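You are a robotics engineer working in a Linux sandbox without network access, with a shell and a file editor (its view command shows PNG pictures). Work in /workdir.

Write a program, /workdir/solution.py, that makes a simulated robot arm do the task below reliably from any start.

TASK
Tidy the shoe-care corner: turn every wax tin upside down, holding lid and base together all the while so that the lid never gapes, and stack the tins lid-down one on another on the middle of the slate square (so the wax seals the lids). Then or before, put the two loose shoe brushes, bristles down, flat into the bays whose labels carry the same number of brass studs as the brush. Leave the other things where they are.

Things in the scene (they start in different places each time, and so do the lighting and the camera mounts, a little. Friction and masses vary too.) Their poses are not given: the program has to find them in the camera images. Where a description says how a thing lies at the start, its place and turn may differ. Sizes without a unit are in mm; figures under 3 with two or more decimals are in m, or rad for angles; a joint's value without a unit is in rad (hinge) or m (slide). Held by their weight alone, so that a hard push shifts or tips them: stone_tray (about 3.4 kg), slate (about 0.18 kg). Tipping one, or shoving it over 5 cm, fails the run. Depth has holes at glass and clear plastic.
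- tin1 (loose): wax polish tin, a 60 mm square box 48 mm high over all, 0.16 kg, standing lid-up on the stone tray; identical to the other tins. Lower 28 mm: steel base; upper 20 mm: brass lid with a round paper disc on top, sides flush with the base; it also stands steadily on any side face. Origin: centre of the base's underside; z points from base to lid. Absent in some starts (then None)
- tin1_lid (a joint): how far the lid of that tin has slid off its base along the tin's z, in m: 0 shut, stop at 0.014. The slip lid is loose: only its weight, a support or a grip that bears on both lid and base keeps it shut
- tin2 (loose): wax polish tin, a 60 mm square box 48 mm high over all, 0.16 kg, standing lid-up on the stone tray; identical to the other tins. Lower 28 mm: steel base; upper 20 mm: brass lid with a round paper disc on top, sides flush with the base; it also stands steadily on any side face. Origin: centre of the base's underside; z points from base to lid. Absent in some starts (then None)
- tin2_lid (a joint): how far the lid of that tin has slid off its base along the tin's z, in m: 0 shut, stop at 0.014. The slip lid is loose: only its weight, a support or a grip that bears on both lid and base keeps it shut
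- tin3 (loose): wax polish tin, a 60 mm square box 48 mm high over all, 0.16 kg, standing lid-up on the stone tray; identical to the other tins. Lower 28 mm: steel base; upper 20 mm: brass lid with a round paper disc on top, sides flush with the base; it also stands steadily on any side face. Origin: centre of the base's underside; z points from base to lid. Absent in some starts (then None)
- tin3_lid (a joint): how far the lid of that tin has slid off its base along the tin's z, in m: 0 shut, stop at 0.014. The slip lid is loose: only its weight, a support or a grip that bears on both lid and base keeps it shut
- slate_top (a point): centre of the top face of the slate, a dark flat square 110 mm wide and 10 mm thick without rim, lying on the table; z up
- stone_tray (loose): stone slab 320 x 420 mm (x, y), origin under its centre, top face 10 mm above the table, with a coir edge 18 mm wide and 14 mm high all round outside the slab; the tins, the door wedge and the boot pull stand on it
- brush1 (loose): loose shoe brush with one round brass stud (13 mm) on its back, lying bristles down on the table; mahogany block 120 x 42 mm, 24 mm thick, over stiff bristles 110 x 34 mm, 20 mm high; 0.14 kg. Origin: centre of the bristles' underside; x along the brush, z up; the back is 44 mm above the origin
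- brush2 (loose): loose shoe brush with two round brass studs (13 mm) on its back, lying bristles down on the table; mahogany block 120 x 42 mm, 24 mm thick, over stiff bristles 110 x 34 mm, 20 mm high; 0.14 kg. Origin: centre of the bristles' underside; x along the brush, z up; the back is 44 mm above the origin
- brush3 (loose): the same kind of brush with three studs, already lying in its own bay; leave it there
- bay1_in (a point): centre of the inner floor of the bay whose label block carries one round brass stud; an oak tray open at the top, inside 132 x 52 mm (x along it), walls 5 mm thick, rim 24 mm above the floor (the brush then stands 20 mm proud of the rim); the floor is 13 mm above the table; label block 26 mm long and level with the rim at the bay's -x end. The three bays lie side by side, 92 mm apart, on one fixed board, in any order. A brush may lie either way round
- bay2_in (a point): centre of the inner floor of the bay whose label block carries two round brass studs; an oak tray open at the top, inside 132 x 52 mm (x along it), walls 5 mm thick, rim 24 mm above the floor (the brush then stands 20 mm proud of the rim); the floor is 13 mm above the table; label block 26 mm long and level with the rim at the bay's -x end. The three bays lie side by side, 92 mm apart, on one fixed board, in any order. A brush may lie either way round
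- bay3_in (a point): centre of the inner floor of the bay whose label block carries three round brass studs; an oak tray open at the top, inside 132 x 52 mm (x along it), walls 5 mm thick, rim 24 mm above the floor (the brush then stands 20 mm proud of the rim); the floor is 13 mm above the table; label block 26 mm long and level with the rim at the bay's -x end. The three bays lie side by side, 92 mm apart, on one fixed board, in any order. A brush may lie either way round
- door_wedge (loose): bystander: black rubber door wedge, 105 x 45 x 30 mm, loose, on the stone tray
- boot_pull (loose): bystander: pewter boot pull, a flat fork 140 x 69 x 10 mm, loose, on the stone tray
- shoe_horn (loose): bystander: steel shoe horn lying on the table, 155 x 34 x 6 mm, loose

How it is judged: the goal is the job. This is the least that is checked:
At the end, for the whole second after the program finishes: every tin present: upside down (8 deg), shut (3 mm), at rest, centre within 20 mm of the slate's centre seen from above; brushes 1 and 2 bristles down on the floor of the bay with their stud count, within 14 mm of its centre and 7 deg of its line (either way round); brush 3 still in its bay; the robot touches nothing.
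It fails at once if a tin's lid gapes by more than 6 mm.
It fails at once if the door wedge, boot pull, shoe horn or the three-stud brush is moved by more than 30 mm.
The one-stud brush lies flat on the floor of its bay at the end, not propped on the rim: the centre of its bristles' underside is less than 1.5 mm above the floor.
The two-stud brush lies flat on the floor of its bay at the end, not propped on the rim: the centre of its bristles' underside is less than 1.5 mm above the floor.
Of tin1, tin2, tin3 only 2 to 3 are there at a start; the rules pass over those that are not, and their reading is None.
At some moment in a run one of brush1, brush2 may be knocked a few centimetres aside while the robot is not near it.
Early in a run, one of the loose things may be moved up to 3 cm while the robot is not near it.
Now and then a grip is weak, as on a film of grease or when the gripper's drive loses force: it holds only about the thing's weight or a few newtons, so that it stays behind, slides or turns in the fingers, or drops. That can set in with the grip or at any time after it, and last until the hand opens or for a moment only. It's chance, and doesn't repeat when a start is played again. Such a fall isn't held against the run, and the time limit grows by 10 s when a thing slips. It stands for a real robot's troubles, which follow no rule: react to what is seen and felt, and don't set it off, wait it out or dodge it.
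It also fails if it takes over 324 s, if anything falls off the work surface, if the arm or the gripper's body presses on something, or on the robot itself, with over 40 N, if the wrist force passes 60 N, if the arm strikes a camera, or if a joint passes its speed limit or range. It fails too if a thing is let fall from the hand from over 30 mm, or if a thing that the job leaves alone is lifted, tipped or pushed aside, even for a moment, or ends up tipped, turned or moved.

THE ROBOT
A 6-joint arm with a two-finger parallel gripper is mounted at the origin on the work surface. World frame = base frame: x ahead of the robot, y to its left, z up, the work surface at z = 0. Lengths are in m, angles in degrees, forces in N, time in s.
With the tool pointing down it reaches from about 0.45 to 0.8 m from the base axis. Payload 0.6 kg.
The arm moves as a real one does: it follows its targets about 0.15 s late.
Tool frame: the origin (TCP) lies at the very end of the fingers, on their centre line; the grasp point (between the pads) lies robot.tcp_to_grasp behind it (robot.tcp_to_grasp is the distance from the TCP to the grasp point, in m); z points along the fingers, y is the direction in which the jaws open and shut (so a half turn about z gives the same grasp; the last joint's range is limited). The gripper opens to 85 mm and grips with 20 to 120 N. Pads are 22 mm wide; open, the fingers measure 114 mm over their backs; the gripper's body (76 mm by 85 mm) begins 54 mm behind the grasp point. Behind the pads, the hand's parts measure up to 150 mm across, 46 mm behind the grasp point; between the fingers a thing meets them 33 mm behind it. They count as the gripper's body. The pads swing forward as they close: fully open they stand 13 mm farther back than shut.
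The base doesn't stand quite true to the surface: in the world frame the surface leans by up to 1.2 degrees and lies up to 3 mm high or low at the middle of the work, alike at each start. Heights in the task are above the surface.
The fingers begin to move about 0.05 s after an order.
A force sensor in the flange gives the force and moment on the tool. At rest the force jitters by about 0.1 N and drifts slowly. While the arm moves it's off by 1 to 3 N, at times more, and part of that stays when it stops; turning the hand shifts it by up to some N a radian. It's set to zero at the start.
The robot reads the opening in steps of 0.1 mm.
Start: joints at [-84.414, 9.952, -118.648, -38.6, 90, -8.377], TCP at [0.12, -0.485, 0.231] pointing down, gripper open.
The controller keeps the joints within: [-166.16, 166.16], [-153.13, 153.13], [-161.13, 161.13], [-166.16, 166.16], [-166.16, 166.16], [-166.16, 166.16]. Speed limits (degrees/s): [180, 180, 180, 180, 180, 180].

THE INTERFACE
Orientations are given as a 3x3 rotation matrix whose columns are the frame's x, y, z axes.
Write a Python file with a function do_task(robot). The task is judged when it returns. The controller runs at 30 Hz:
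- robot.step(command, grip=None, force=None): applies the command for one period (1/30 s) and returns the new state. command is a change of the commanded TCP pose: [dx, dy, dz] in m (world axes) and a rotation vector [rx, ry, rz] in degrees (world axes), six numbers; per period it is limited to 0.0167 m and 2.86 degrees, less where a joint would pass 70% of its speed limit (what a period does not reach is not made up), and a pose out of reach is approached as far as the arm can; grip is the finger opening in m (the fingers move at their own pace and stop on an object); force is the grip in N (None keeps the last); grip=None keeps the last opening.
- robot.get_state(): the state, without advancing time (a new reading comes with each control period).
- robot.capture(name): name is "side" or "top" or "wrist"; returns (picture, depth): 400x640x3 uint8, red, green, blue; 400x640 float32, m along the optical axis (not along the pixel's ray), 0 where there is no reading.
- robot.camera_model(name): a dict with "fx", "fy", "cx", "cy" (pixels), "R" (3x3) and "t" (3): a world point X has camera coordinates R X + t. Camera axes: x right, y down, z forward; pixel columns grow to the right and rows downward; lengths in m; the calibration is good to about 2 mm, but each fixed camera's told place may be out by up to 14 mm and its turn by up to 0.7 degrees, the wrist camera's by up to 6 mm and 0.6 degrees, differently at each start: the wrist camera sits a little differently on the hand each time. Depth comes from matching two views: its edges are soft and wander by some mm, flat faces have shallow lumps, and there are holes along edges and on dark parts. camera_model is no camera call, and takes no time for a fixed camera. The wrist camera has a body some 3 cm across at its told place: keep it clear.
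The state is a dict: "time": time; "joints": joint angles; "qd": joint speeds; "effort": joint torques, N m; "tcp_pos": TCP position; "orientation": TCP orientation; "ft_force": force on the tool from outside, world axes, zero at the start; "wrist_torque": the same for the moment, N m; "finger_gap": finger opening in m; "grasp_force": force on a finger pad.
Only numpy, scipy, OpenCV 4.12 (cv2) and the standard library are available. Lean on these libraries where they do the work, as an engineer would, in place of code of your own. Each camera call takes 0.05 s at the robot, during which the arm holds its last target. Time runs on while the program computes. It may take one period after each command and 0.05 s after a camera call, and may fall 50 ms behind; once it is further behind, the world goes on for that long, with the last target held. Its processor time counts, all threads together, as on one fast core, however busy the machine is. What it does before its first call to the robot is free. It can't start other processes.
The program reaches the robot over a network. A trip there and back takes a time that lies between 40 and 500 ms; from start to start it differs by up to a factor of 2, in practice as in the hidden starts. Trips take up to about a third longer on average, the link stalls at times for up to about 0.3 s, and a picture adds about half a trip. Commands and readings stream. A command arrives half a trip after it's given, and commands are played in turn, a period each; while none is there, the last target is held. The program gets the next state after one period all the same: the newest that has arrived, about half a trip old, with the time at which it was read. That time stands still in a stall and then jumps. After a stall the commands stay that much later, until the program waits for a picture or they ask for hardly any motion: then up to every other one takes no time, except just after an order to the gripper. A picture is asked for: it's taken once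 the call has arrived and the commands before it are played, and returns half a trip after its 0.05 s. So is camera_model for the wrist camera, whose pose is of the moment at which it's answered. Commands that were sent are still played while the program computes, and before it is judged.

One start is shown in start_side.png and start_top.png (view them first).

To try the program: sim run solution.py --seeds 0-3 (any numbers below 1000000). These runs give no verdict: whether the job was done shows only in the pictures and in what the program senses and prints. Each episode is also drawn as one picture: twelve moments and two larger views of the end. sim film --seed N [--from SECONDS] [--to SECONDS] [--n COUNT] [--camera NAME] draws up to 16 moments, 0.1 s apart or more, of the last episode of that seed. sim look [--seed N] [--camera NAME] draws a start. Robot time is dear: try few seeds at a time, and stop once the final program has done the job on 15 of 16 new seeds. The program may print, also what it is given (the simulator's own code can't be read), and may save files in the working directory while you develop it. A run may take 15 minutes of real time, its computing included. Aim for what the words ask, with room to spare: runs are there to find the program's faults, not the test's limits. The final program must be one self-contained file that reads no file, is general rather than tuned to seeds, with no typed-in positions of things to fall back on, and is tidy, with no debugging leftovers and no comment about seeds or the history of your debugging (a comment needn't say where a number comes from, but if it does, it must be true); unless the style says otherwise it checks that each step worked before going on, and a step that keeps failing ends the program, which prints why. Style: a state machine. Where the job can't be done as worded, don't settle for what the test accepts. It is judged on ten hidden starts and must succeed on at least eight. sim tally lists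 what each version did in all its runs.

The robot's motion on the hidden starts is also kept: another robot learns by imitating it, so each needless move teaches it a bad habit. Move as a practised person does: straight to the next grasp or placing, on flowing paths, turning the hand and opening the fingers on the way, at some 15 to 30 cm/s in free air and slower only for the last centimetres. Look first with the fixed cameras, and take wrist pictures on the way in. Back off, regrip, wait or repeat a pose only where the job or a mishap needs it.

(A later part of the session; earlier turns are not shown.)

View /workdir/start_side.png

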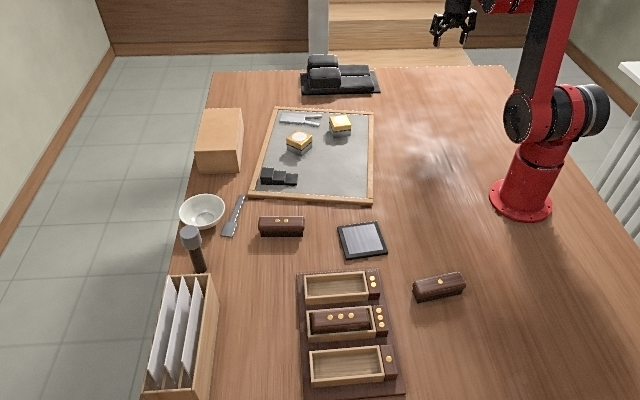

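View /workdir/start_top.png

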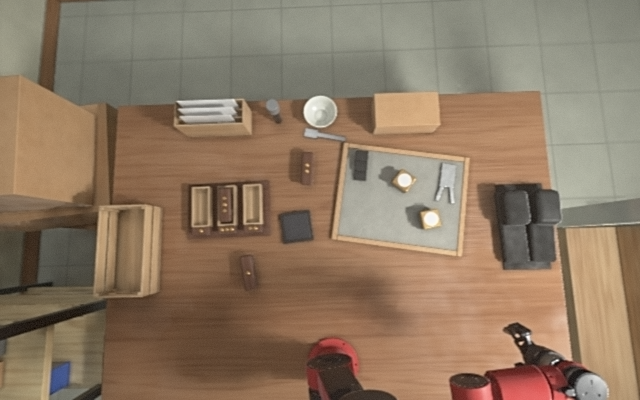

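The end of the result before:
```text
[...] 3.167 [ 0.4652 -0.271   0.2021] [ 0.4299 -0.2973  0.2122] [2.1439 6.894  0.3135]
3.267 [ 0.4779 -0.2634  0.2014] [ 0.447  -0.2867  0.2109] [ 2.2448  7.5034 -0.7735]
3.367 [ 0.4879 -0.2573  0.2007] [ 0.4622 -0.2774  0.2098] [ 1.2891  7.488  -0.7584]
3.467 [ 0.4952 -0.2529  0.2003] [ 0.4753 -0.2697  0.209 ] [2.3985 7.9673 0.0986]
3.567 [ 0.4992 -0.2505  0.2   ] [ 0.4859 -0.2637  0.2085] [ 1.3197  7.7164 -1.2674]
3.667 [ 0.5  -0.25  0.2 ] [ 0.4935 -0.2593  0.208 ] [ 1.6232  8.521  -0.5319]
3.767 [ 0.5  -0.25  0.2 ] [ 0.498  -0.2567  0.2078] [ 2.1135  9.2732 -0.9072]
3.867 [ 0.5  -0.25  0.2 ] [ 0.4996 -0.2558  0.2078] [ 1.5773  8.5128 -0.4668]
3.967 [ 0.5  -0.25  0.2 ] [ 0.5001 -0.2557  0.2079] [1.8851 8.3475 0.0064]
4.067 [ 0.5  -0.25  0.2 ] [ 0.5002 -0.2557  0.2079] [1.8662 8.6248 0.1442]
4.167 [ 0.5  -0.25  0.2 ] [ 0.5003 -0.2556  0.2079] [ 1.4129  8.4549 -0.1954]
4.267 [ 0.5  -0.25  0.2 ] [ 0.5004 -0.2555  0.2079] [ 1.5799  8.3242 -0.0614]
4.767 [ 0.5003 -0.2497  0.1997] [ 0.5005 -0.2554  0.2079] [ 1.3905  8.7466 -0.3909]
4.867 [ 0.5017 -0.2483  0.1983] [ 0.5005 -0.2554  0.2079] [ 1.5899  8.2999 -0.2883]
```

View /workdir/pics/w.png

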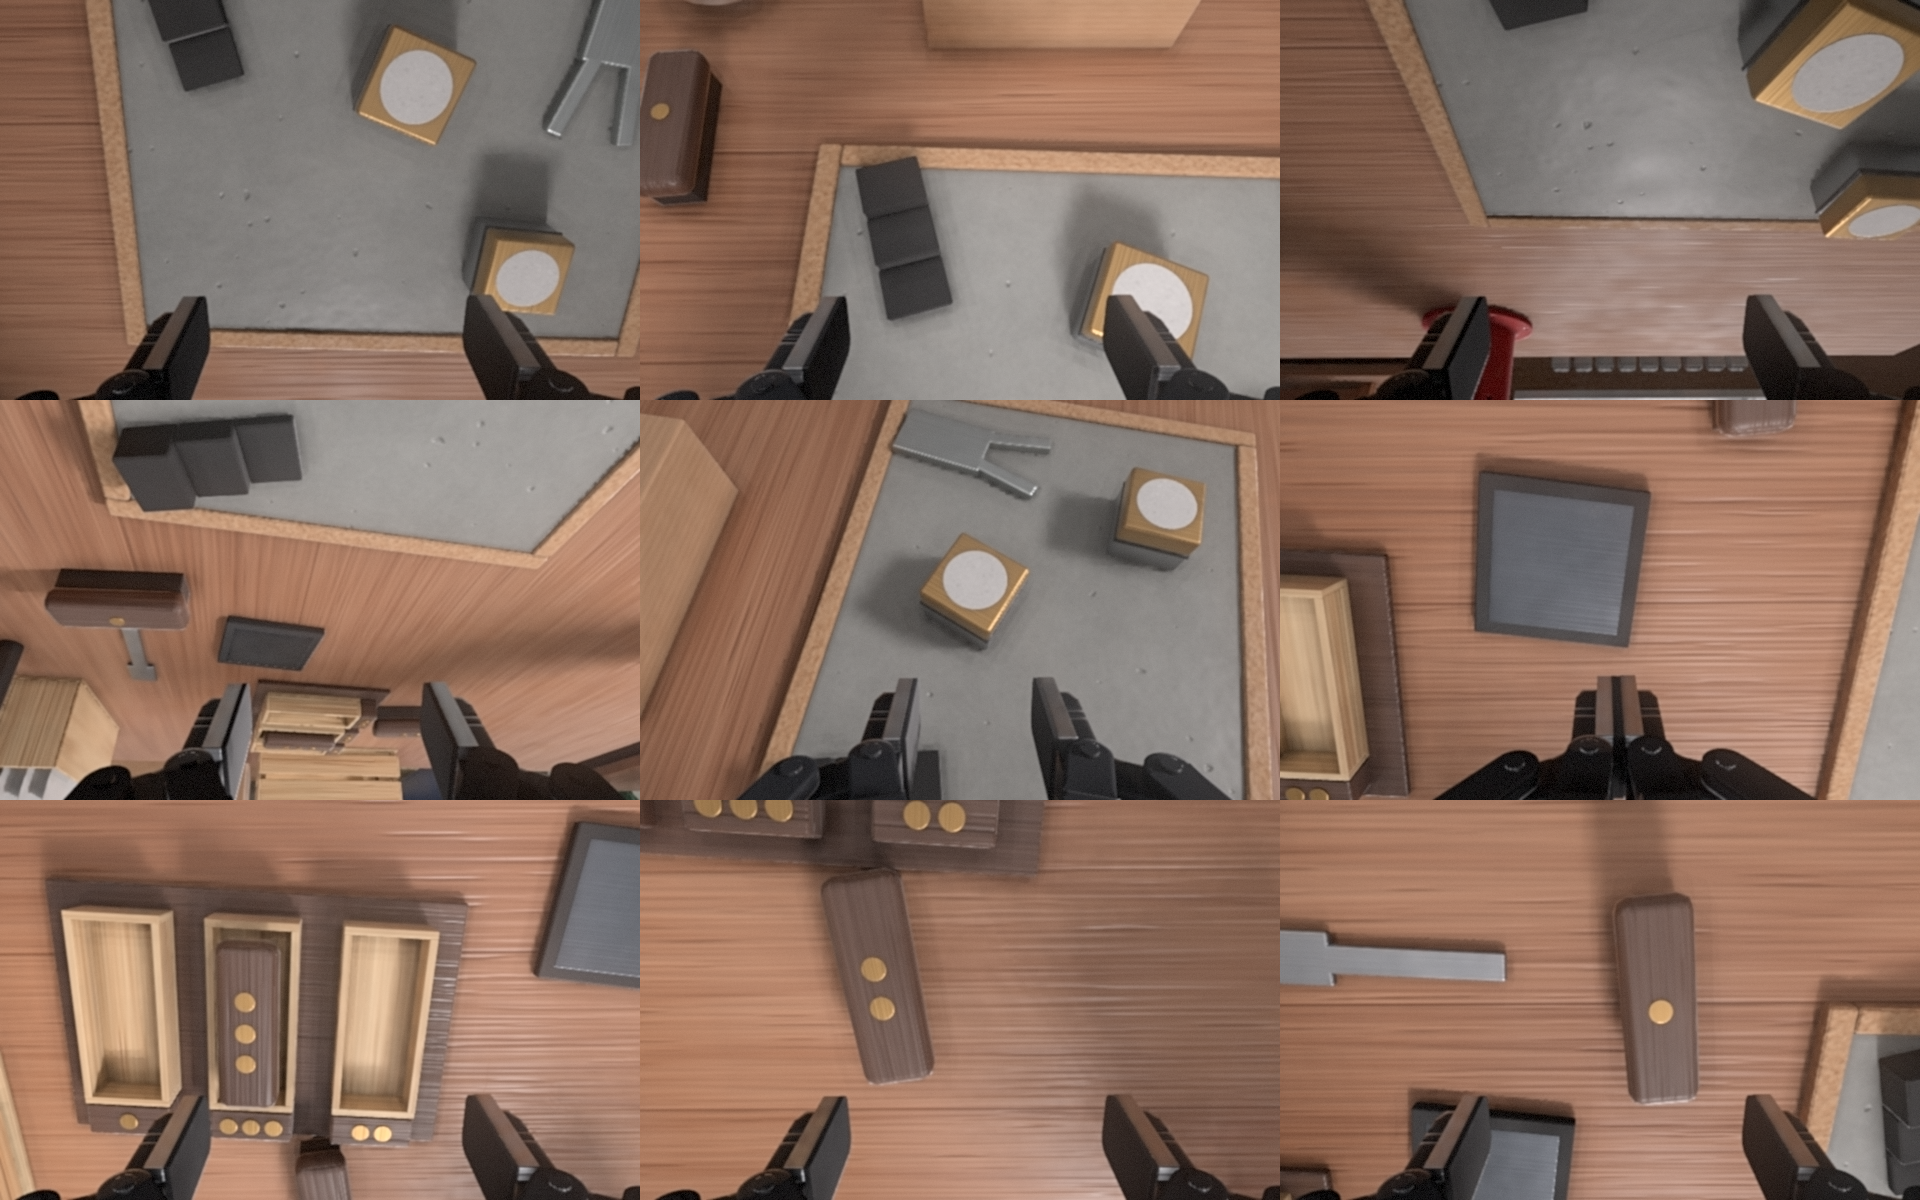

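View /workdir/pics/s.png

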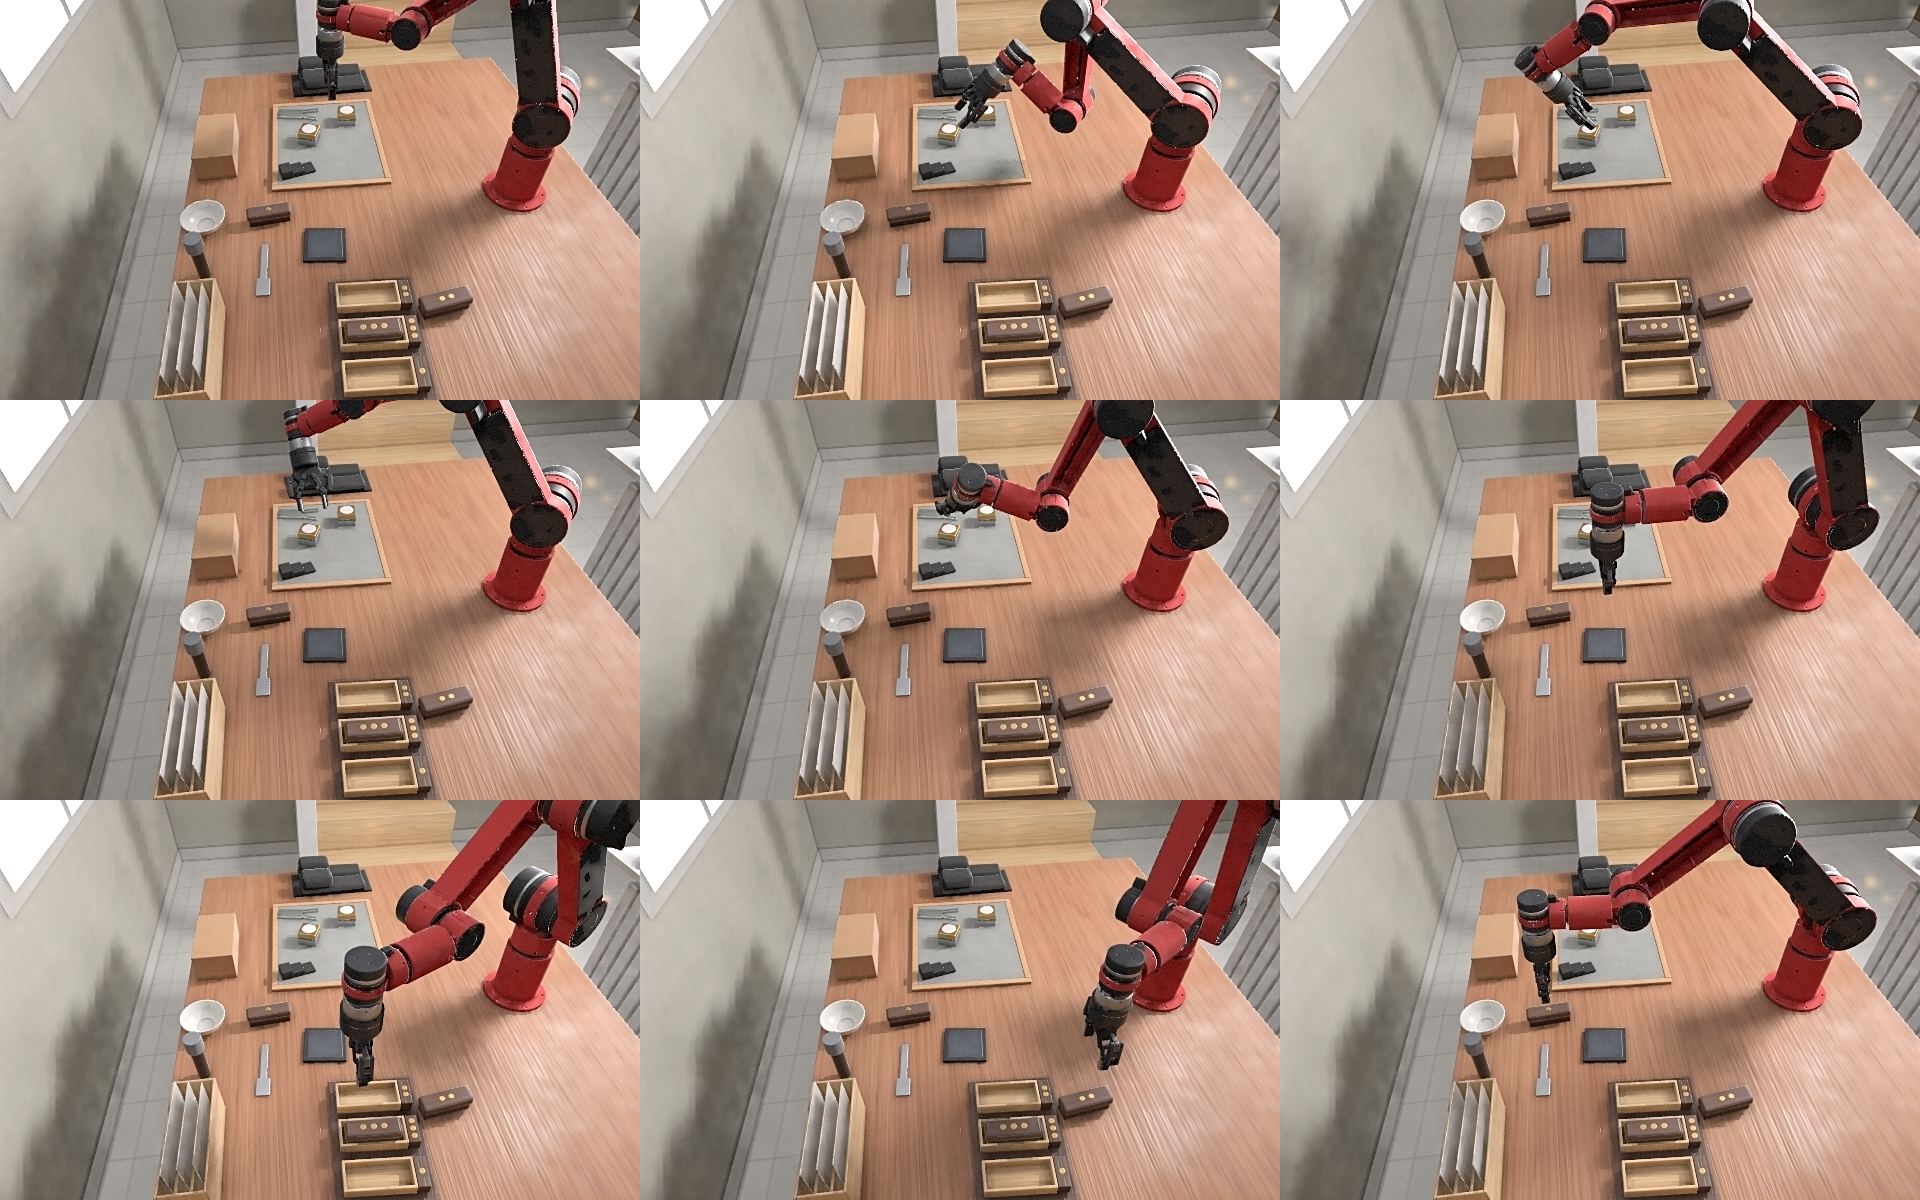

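```bash
cd /workdir; cat > v2.py <<'E'
import pickle,cv2,numpy as np
np.set_printoptions(precision=4,suppress=True,linewidth=200)
def cloud(d,m):
    v,u=np.mgrid[:400,:640]
    X=np.dstack([(u-m['cx'])/m['fx']*d,(v-m['cy'])/m['fy']*d,d]);return (X-m['t'])@m['R']
def col(z,d,lo=-.02,hi=.08):
    c=cv2.applyColorMap(np.clip((z-lo)/(hi-lo)*255,0,255).astype('u1'),cv2.COLORMAP_TURBO);c[d==0]=0;return c
if __name__=='__main__':
    D=[pickle.load(open(f'data/c{i}.pk','rb')) for i in range(12)]
    o=[]
    for i in (0,7):
      for n in ('top','side'):
        (im,d),m=D[i][n];c=col(cloud(d,m)[...,2],d)
        o.append(cv2.resize(c[80:320,140:524],(960,600),interpolation=0) if n=='top' else cv2.resize(c,(960,600)))
    cv2.imwrite('pics/d.png',np.vstack([np.hstack(o[:2]),np.hstack(o[2:])]))
    for d in D: print([[round(d[n][1][k],1) for k in('fx','cx','cy')] for n in ('top','wrist')],d['s']['tcp_pos'])
    log,caps=pickle.load(open('data/ex1.pk','rb'))
    o=[col(cloud(c[0][1],c[1])[...,2],c[0][1]) for c in caps]
    cv2.imwrite('pics/w.png',np.vstack([np.hstack(o[i*3:i*3+3]) for i in range(3)]))
    print([c[0][1][c[0][1]>0].min() for c in caps])
    cv2.imwrite('pics/f.png',np.vstack([np.hstack([D[i*2+j]['wrist'][0][0][270:,100:600,::-1] for j in range(2)]) for i in range(6)]))
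E
python3 v2.py
```

View /workdir/pics/d.png

View /workdir/pics/w.png

View /workdir/pics/f.png

```text
[[327.7, 318.0, 197.5], [446.2, 324.4, 198.5]] [ 0.1197 -0.4799  0.2234]
[[327.7, 318.0, 197.5], [446.2, 324.4, 198.5]] [ 0.1197 -0.4799  0.2234]
[[327.7, 318.0, 197.5], [446.2, 324.4, 198.5]] [ 0.1197 -0.4799  0.2234]
[[327.7, 318.0, 197.5], [446.2, 324.4, 198.5]] [ 0.1197 -0.4799  0.2234]
[[327.7, 318.0, 197.5], [446.2, 324.4, 198.5]] [ 0.1197 -0.4799  0.2234]
[[327.7, 318.0, 197.5], [446.2, 324.4, 198.5]] [ 0.1197 -0.4799  0.2234]
[[327.7, 318.0, 197.5], [446.2, 324.4, 198.5]] [ 0.1197 -0.4799  0.2234]
[[327.7, 318.0, 197.5], [446.2, 324.4, 198.5]] [ 0.1197 -0.4799  0.2234]
[[327.7, 318.0, 197.5], [446.2, 324.4, 198.5]] [ 0.1197 -0.4799  0.2234]
[[327.7, 318.0, 197.5], [446.2, 324.4, 198.5]] [ 0.1197 -0.4799  0.2234]
[[327.7, 318.0, 197.5], [446.2, 324.4, 198.5]] [ 0.1197 -0.4799  0.2234]
[[327.7, 318.0, 197.5], [446.2, 324.4, 198.5]] [ 0.1197 -0.4799  0.2234]
[np.float32(0.09688383), np.float32(0.09698876), np.float32(0.09713157), np.float32(0.09156356), np.float32(0.09127673), np.float32(0.09149338), np.float32(0.096749716), np.float32(0.09703608), np.float32(0.096489385)]
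```

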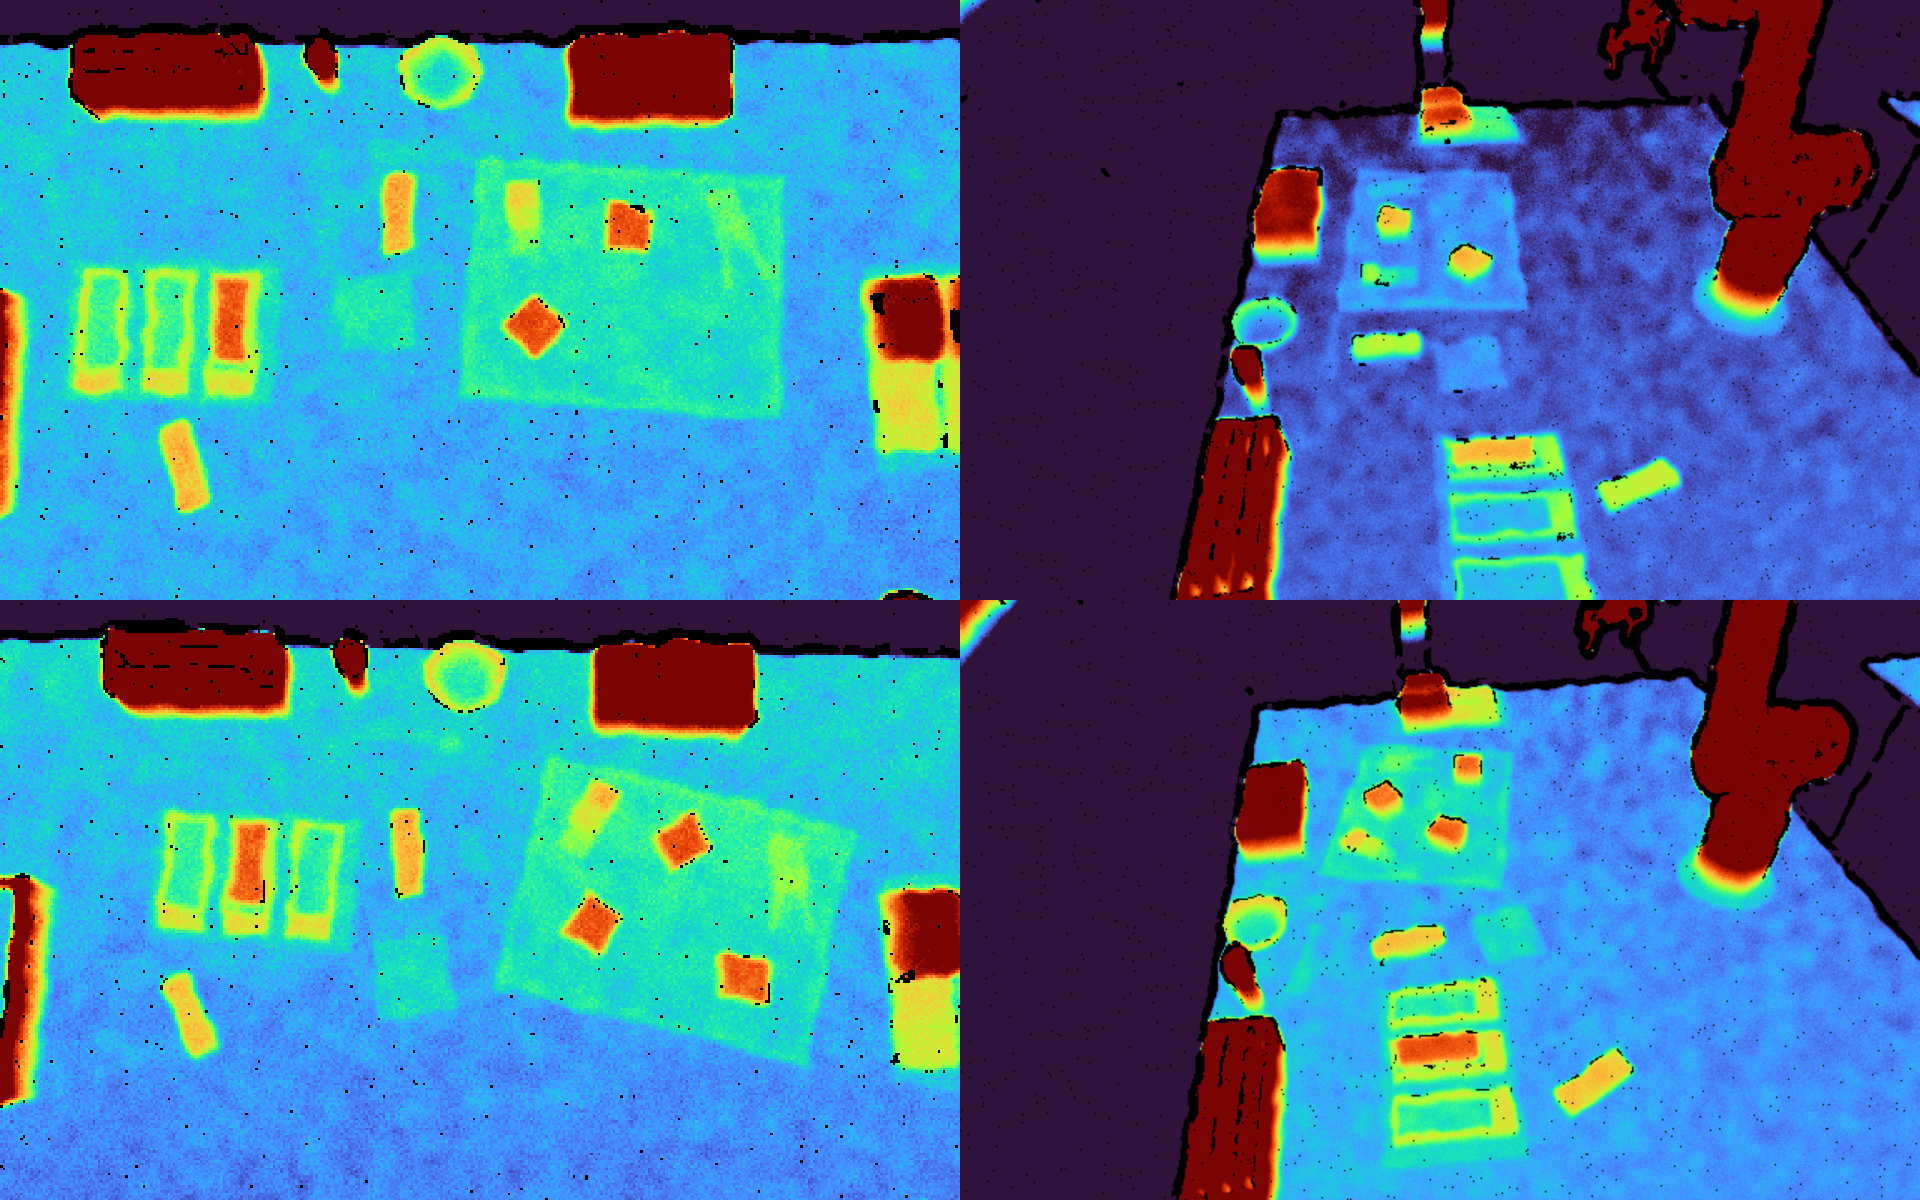

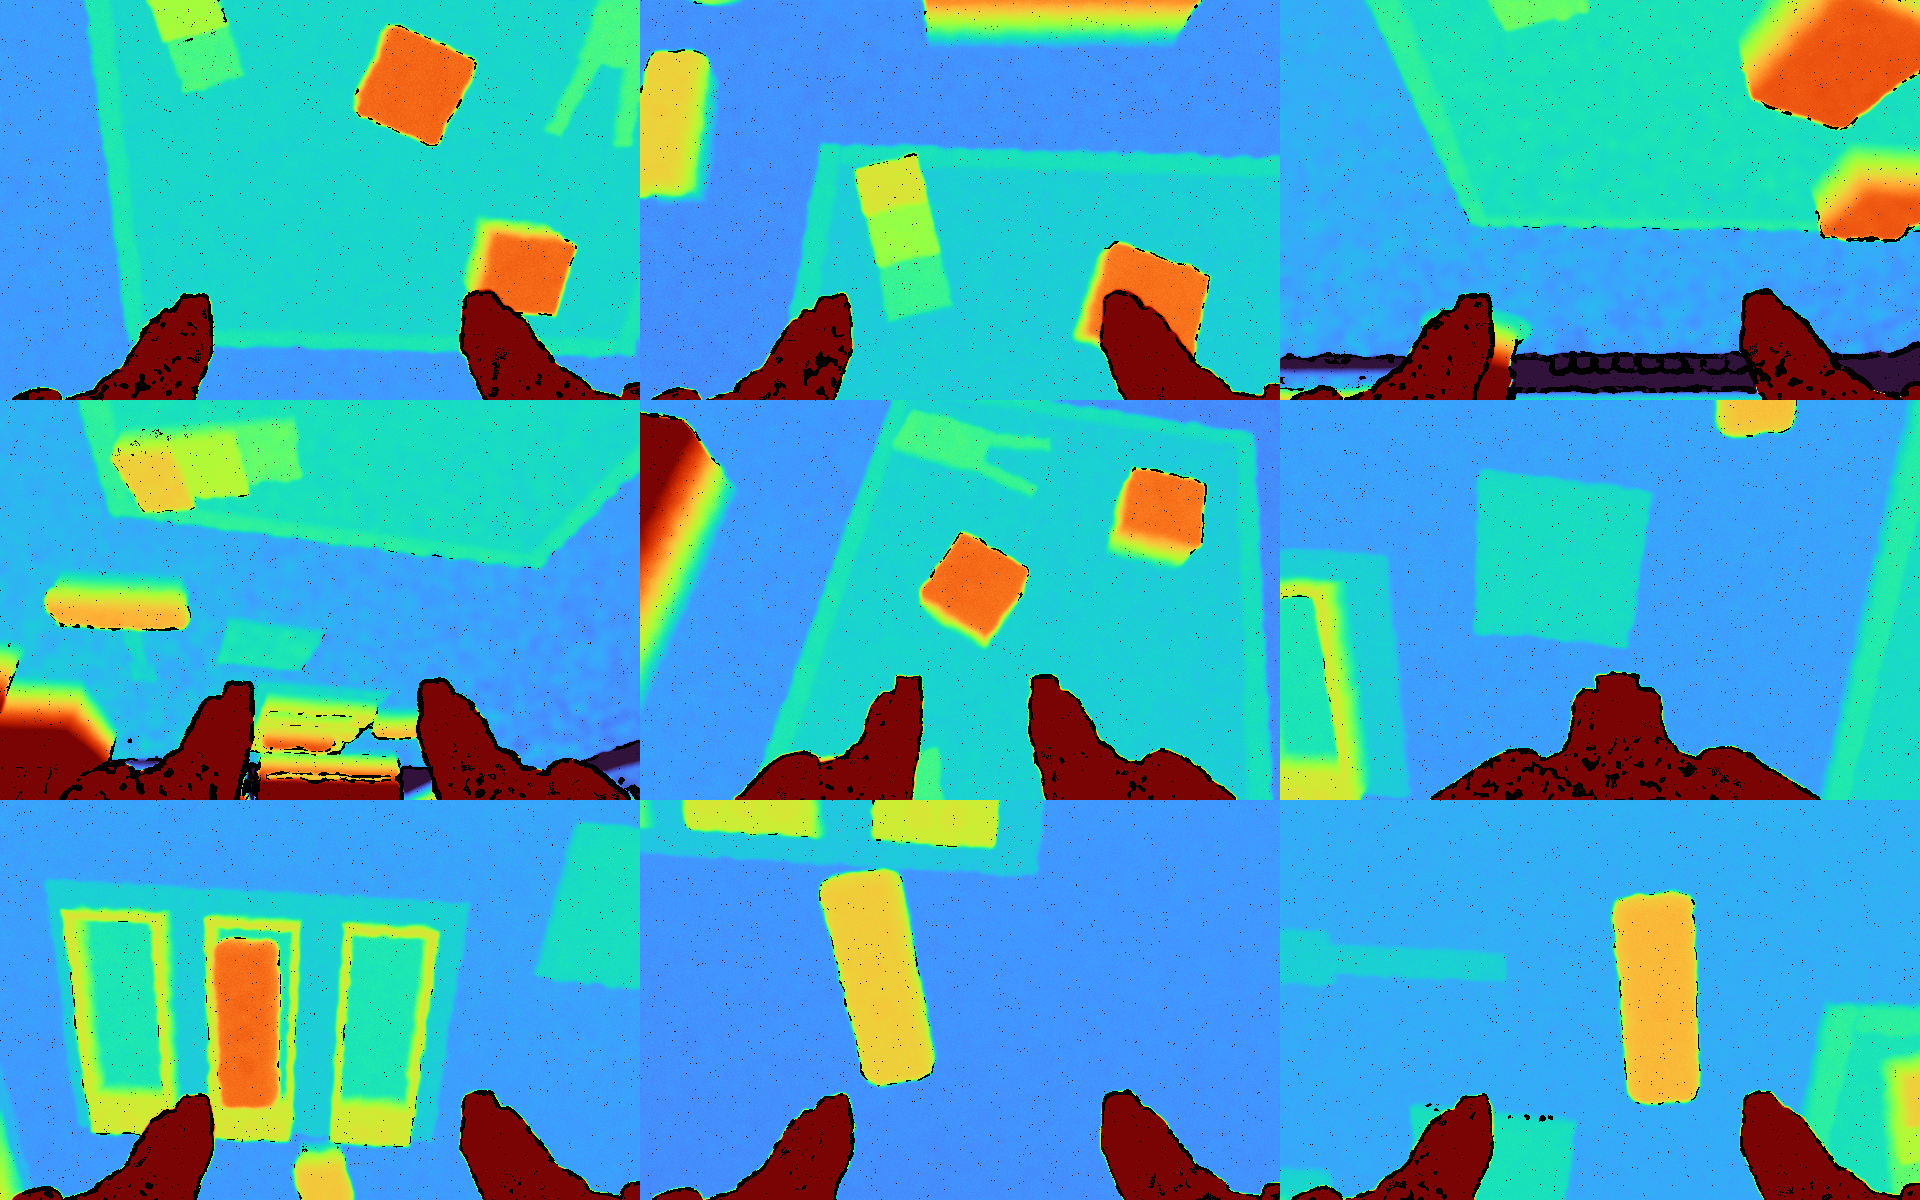

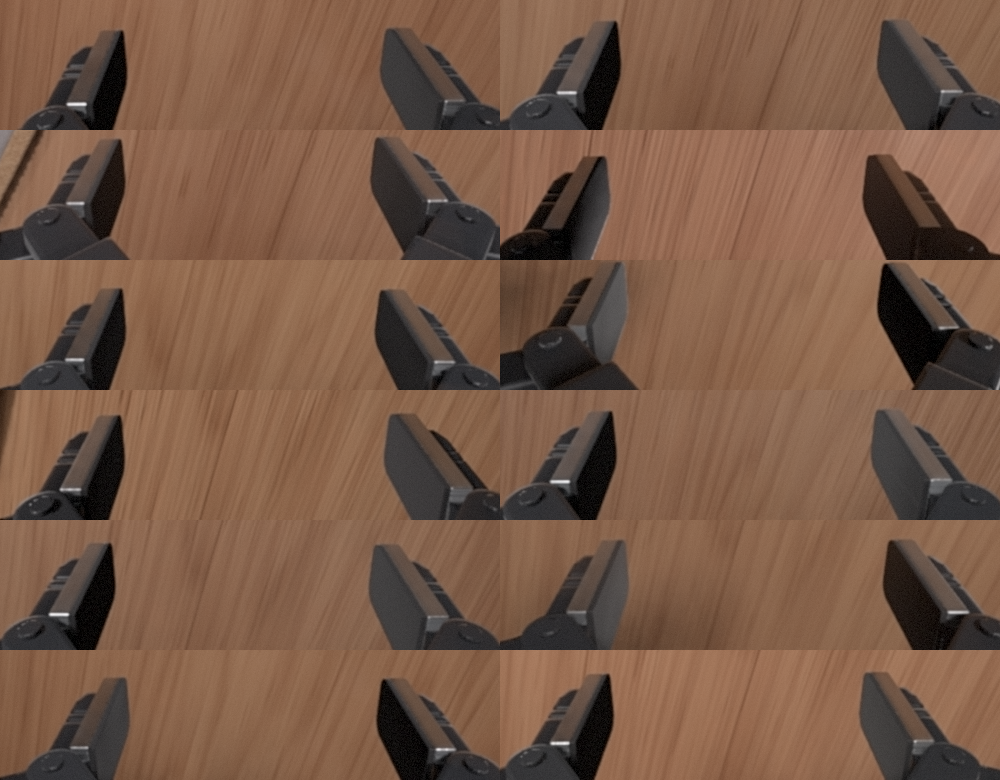

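```bash
cd /workdir; cat > v3.py <<'E'
from v2 import *
D=[pickle.load(open(f'data/c{i}.pk','rb')) for i in range(12)]
log,caps=pickle.load(open('data/ex1.pk','rb'))
items=[(d['wrist'][0],d['wrist'][1],d['s']) for d in D]+[(c[0],c[1],c[2]) for c in caps]
o=[]
for k,((im,d),m,s) in enumerate(items):
    P=(cloud(d,m)-s['tcp_pos'])@s['orientation']*1000
    ok=(d>0)&(P[...,2]<10)&(abs(P[...,1])<80)
    ok=cv2.erode(ok.astype('u1'),np.ones((3,3)))>0
    p=P[ok]
    g=s['finger_gap']*500
    r=[]
    for sg in(-1,1):
        q=p[(p[:,1]*sg>g-14)&(p[:,2]>-42)]
        xt=np.percentile(q[:,0],90)
        f=q[(q[:,0]<xt-5)&(q[:,0]>xt-16)&(q[:,1]*sg<g+10)]
        y=np.median(f[:,1]) 
        e=q[(abs(q[:,1]-y-sg*4)<1.5)&(q[:,0]>xt-4)]
        r+=[np.median(e[:,0]),y,np.percentile(q[:,2],99.5)]
    c=cloud(d,m)[(d>0)&(P[...,2]>40)][::20]
    A=np.c_[c[:,:2]-np.median(c[:,:2],0),np.ones(len(c))];w=abs(c[:,2]-np.percentile(c[:,2],15))<.006
    for i in range(4):
        x=np.linalg.lstsq(A[w],c[w,2],rcond=None)[0];w=abs(A@x-c[:,2])<.002
    print(k,np.round(r,1),round(r[4]-r[1],1),round(2*g,1),'plane',np.degrees(x[:2]).round(2),round(x[2]*1000,1),np.median(c[:,:2],0))
    if k in(0,5,15):
        I=np.zeros((500,1500,3),'u1')
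        for j,(a,b) in enumerate([(1,0),(1,2)]):
            u=(p[:,a]*6+450+j*600*0).astype(int)+j*0;v=(p[:,b]*-6+250-(200 if b==2 else 0)).astype(int)
            J=np.zeros((500,900,3),'u1');kk=(u>=0)&(u<900)&(v>=0)&(v<500)&(p[:,2]>-60);J[v[kk],u[kk]]=255;o.append(J)
cv2.imwrite('pics/f.png',np.vstack([np.hstack(o[i*2:i*2+2]) for i in range(3)]))
E
python3 v3.py
```

View /workdir/pics/f.png

```text
0 [  7.8 -39.6 -14.    8.3  45.8 -13.5] 85.4 85.4 plane [0.67 0.44] -0.4 [ 0.1214 -0.4419]
1 [ 11.  -41.6 -14.6  11.4  44.4 -13.9] 86.0 85.4 plane [0.45 0.39] -2.3 [ 0.1203 -0.4438]
2 [ 11.8 -41.6 -10.5  12.6  43.9 -10. ] 85.4 85.4 plane [0.32 0.37] -6.7 [ 0.1181 -0.4468]
3 [  8.4 -45.7 -15.    9.   40.  -13.8] 85.7 85.4 plane [0.33 0.39] -3.0 [ 0.1199 -0.4424]
4 [  6.7 -40.8 -12.2   6.9  44.5 -10.9] 85.3 85.4 plane [-0.06  0.11] -3.2 [ 0.1197 -0.4409]
5 [ 15.2 -40.2 -11.3  15.   45.1 -10.5] 85.3 85.4 plane [0.15 0.16] -5.4 [ 0.116 -0.448]
6 [ 11.  -40.1 -15.1  11.6  45.7 -14.6] 85.8 85.4 plane [0.37 0.42] 1.7 [ 0.1205 -0.4437]
7 [ 10.7 -43.4 -15.1  11.6  42.1 -13. ] 85.5 85.4 plane [0.05 0.52] -1.8 [ 0.1195 -0.4445]
8 [  9.7 -44.  -13.3   9.6  41.7 -14.1] 85.6 85.4 plane [-0.12  0.2 ] -1.8 [ 0.1191 -0.4431]
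9 [ 11.  -39.3 -13.7  11.4  46.  -13. ] 85.3 85.4 plane [ 0.19 -0.17] -1.2 [ 0.1193 -0.4439]
10 [  5.9 -40.1 -11.8   6.4  45.6 -11.8] 85.7 85.4 plane [-0.29  0.19] -5.9 [ 0.1194 -0.4408]
11 [  7.6 -45.4 -11.2   8.   39.9 -11.7] 85.4 85.4 plane [0.51 0.28] -4.9 [ 0.1196 -0.4422]
12 [  8.3 -45.7 -14.2   8.9  40.  -14.2] 85.6 85.4 plane [0.06 0.02] 0.3 [ 0.4818 -0.2446]
13 [  8.4 -45.8 -11.8   8.9  39.9 -13.6] 85.7 85.4 plane [ 0.1  -0.05] -1.4 [ 0.6551 -0.195 ]
14 [  8.5 -45.8 -14.8   9.   40.  -14.4] 85.8 85.4 plane [0.14 0.09] 2.7 [ 0.416  -0.1936]
15 [  8.3 -33.1  -7.7   8.9  27.2  -9. ] 60.3 60.0 plane [0.45 0.18] 2.7 [ 0.5254 -0.0079]
16 [  8.4 -23.1  -6.1   8.8  17.3  -6.2] 40.4 39.9 plane [0.26 0.09] -0.7 [ 0.5792 -0.3206]
17 [ 8.4 -2.  -5.   8.9 -3.1 -5. ] -1.1 0.0 plane [ 0.17 -0.07] 1.2 [0.549  0.1102]
18 [  8.5 -45.5 -11.4   9.   39.6 -14.1] 85.1 85.0 plane [ 0.27 -0.09] 1.1 [0.5104 0.3542]
19 [  8.4 -45.5 -13.5   9.1  39.8 -13. ] 85.3 85.0 plane [ 0.31 -0.09] -0.9 [0.3041 0.3044]
20 [  8.5 -45.5 -10.6   9.   39.8  -9.8] 85.3 85.0 plane [ 0.2  -0.07] 3.0 [0.7053 0.0547]
```

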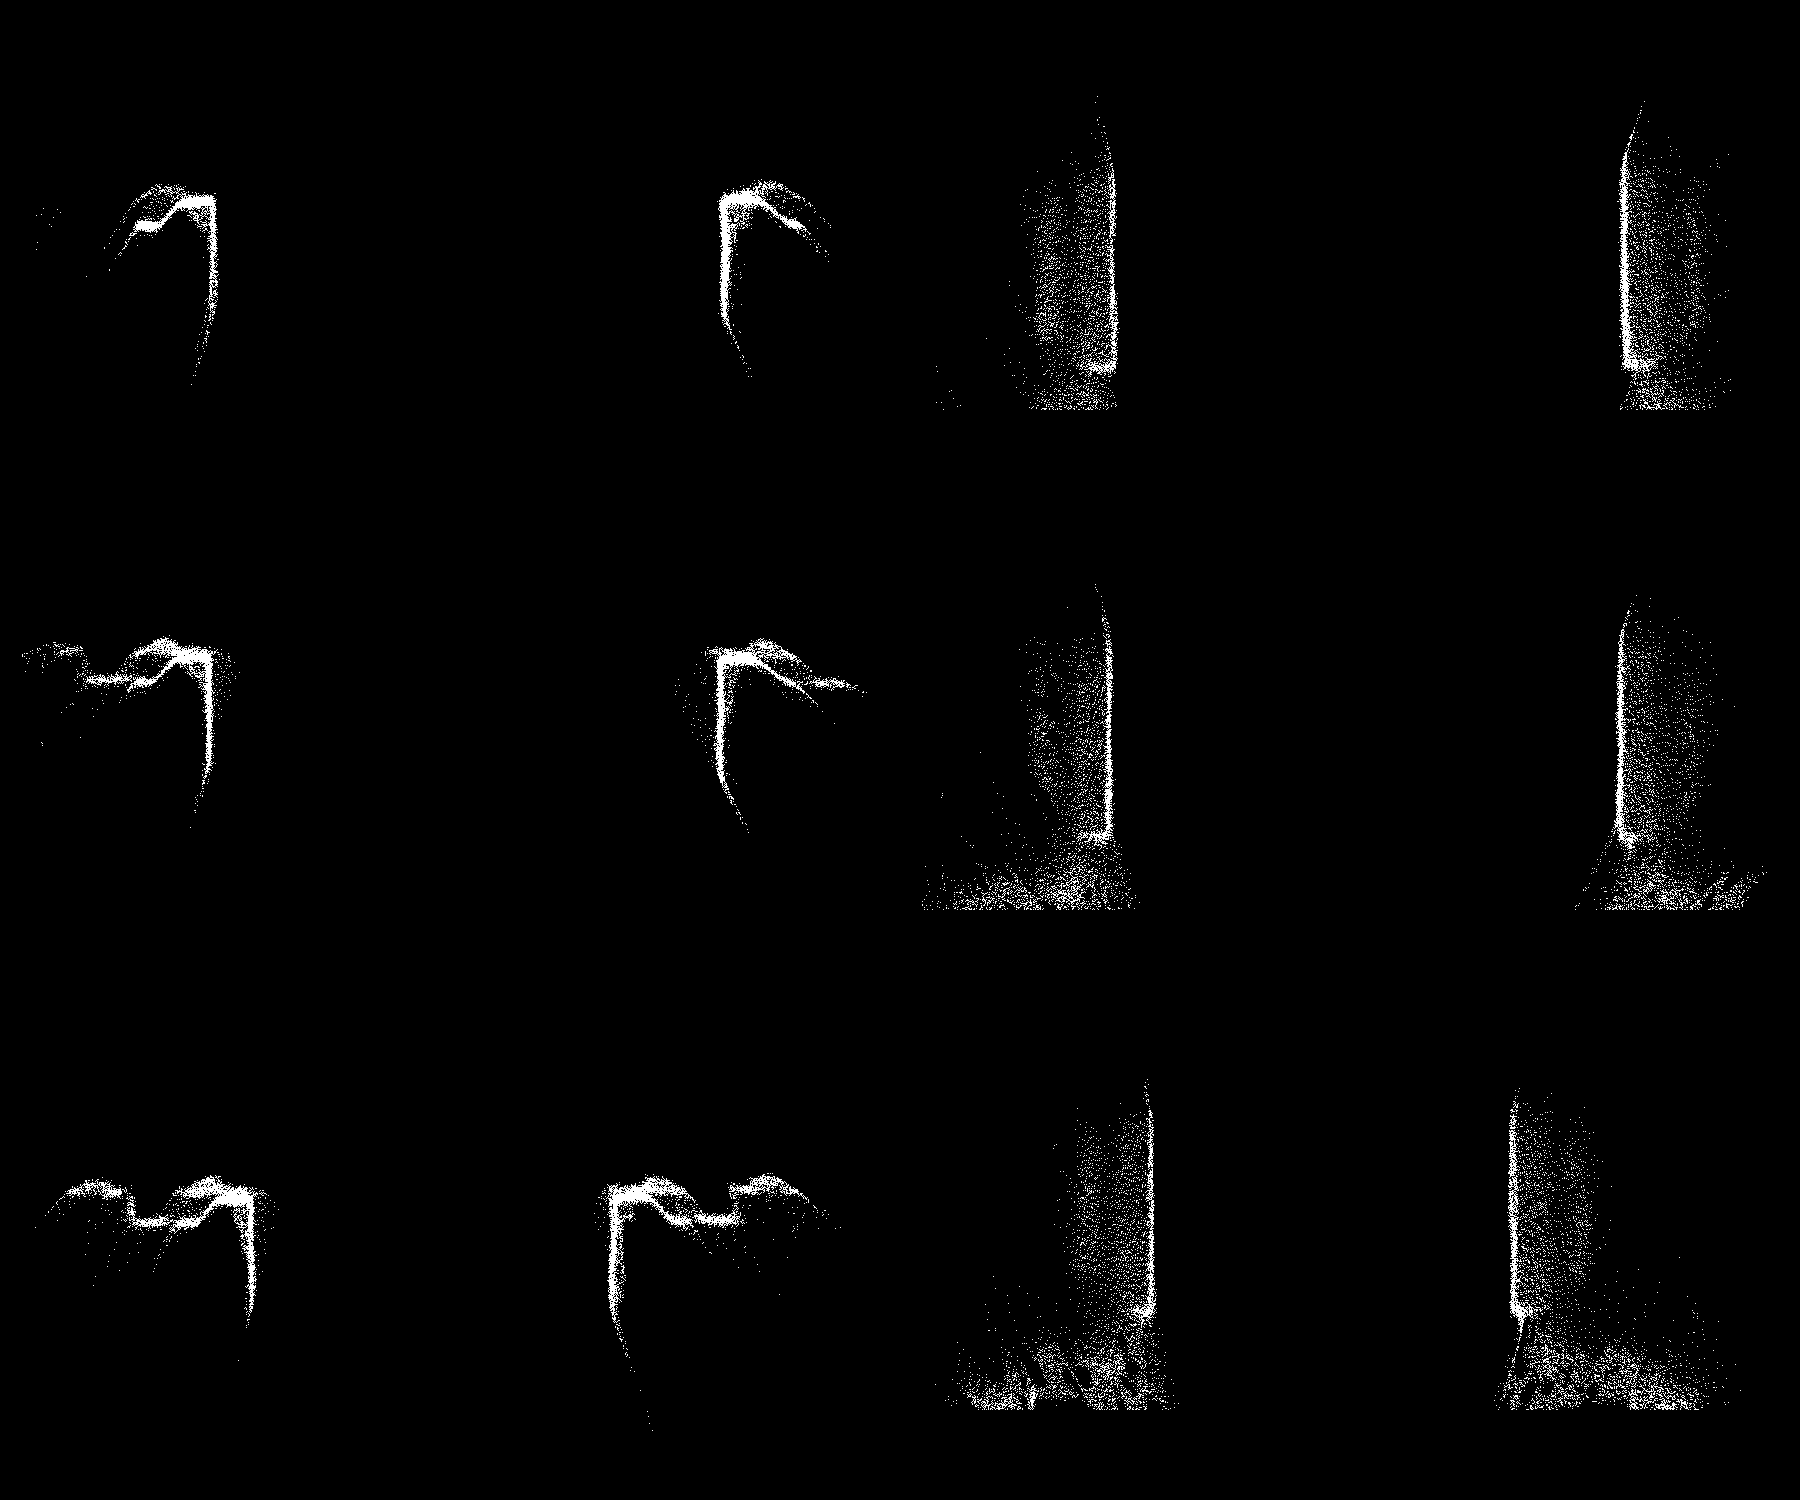

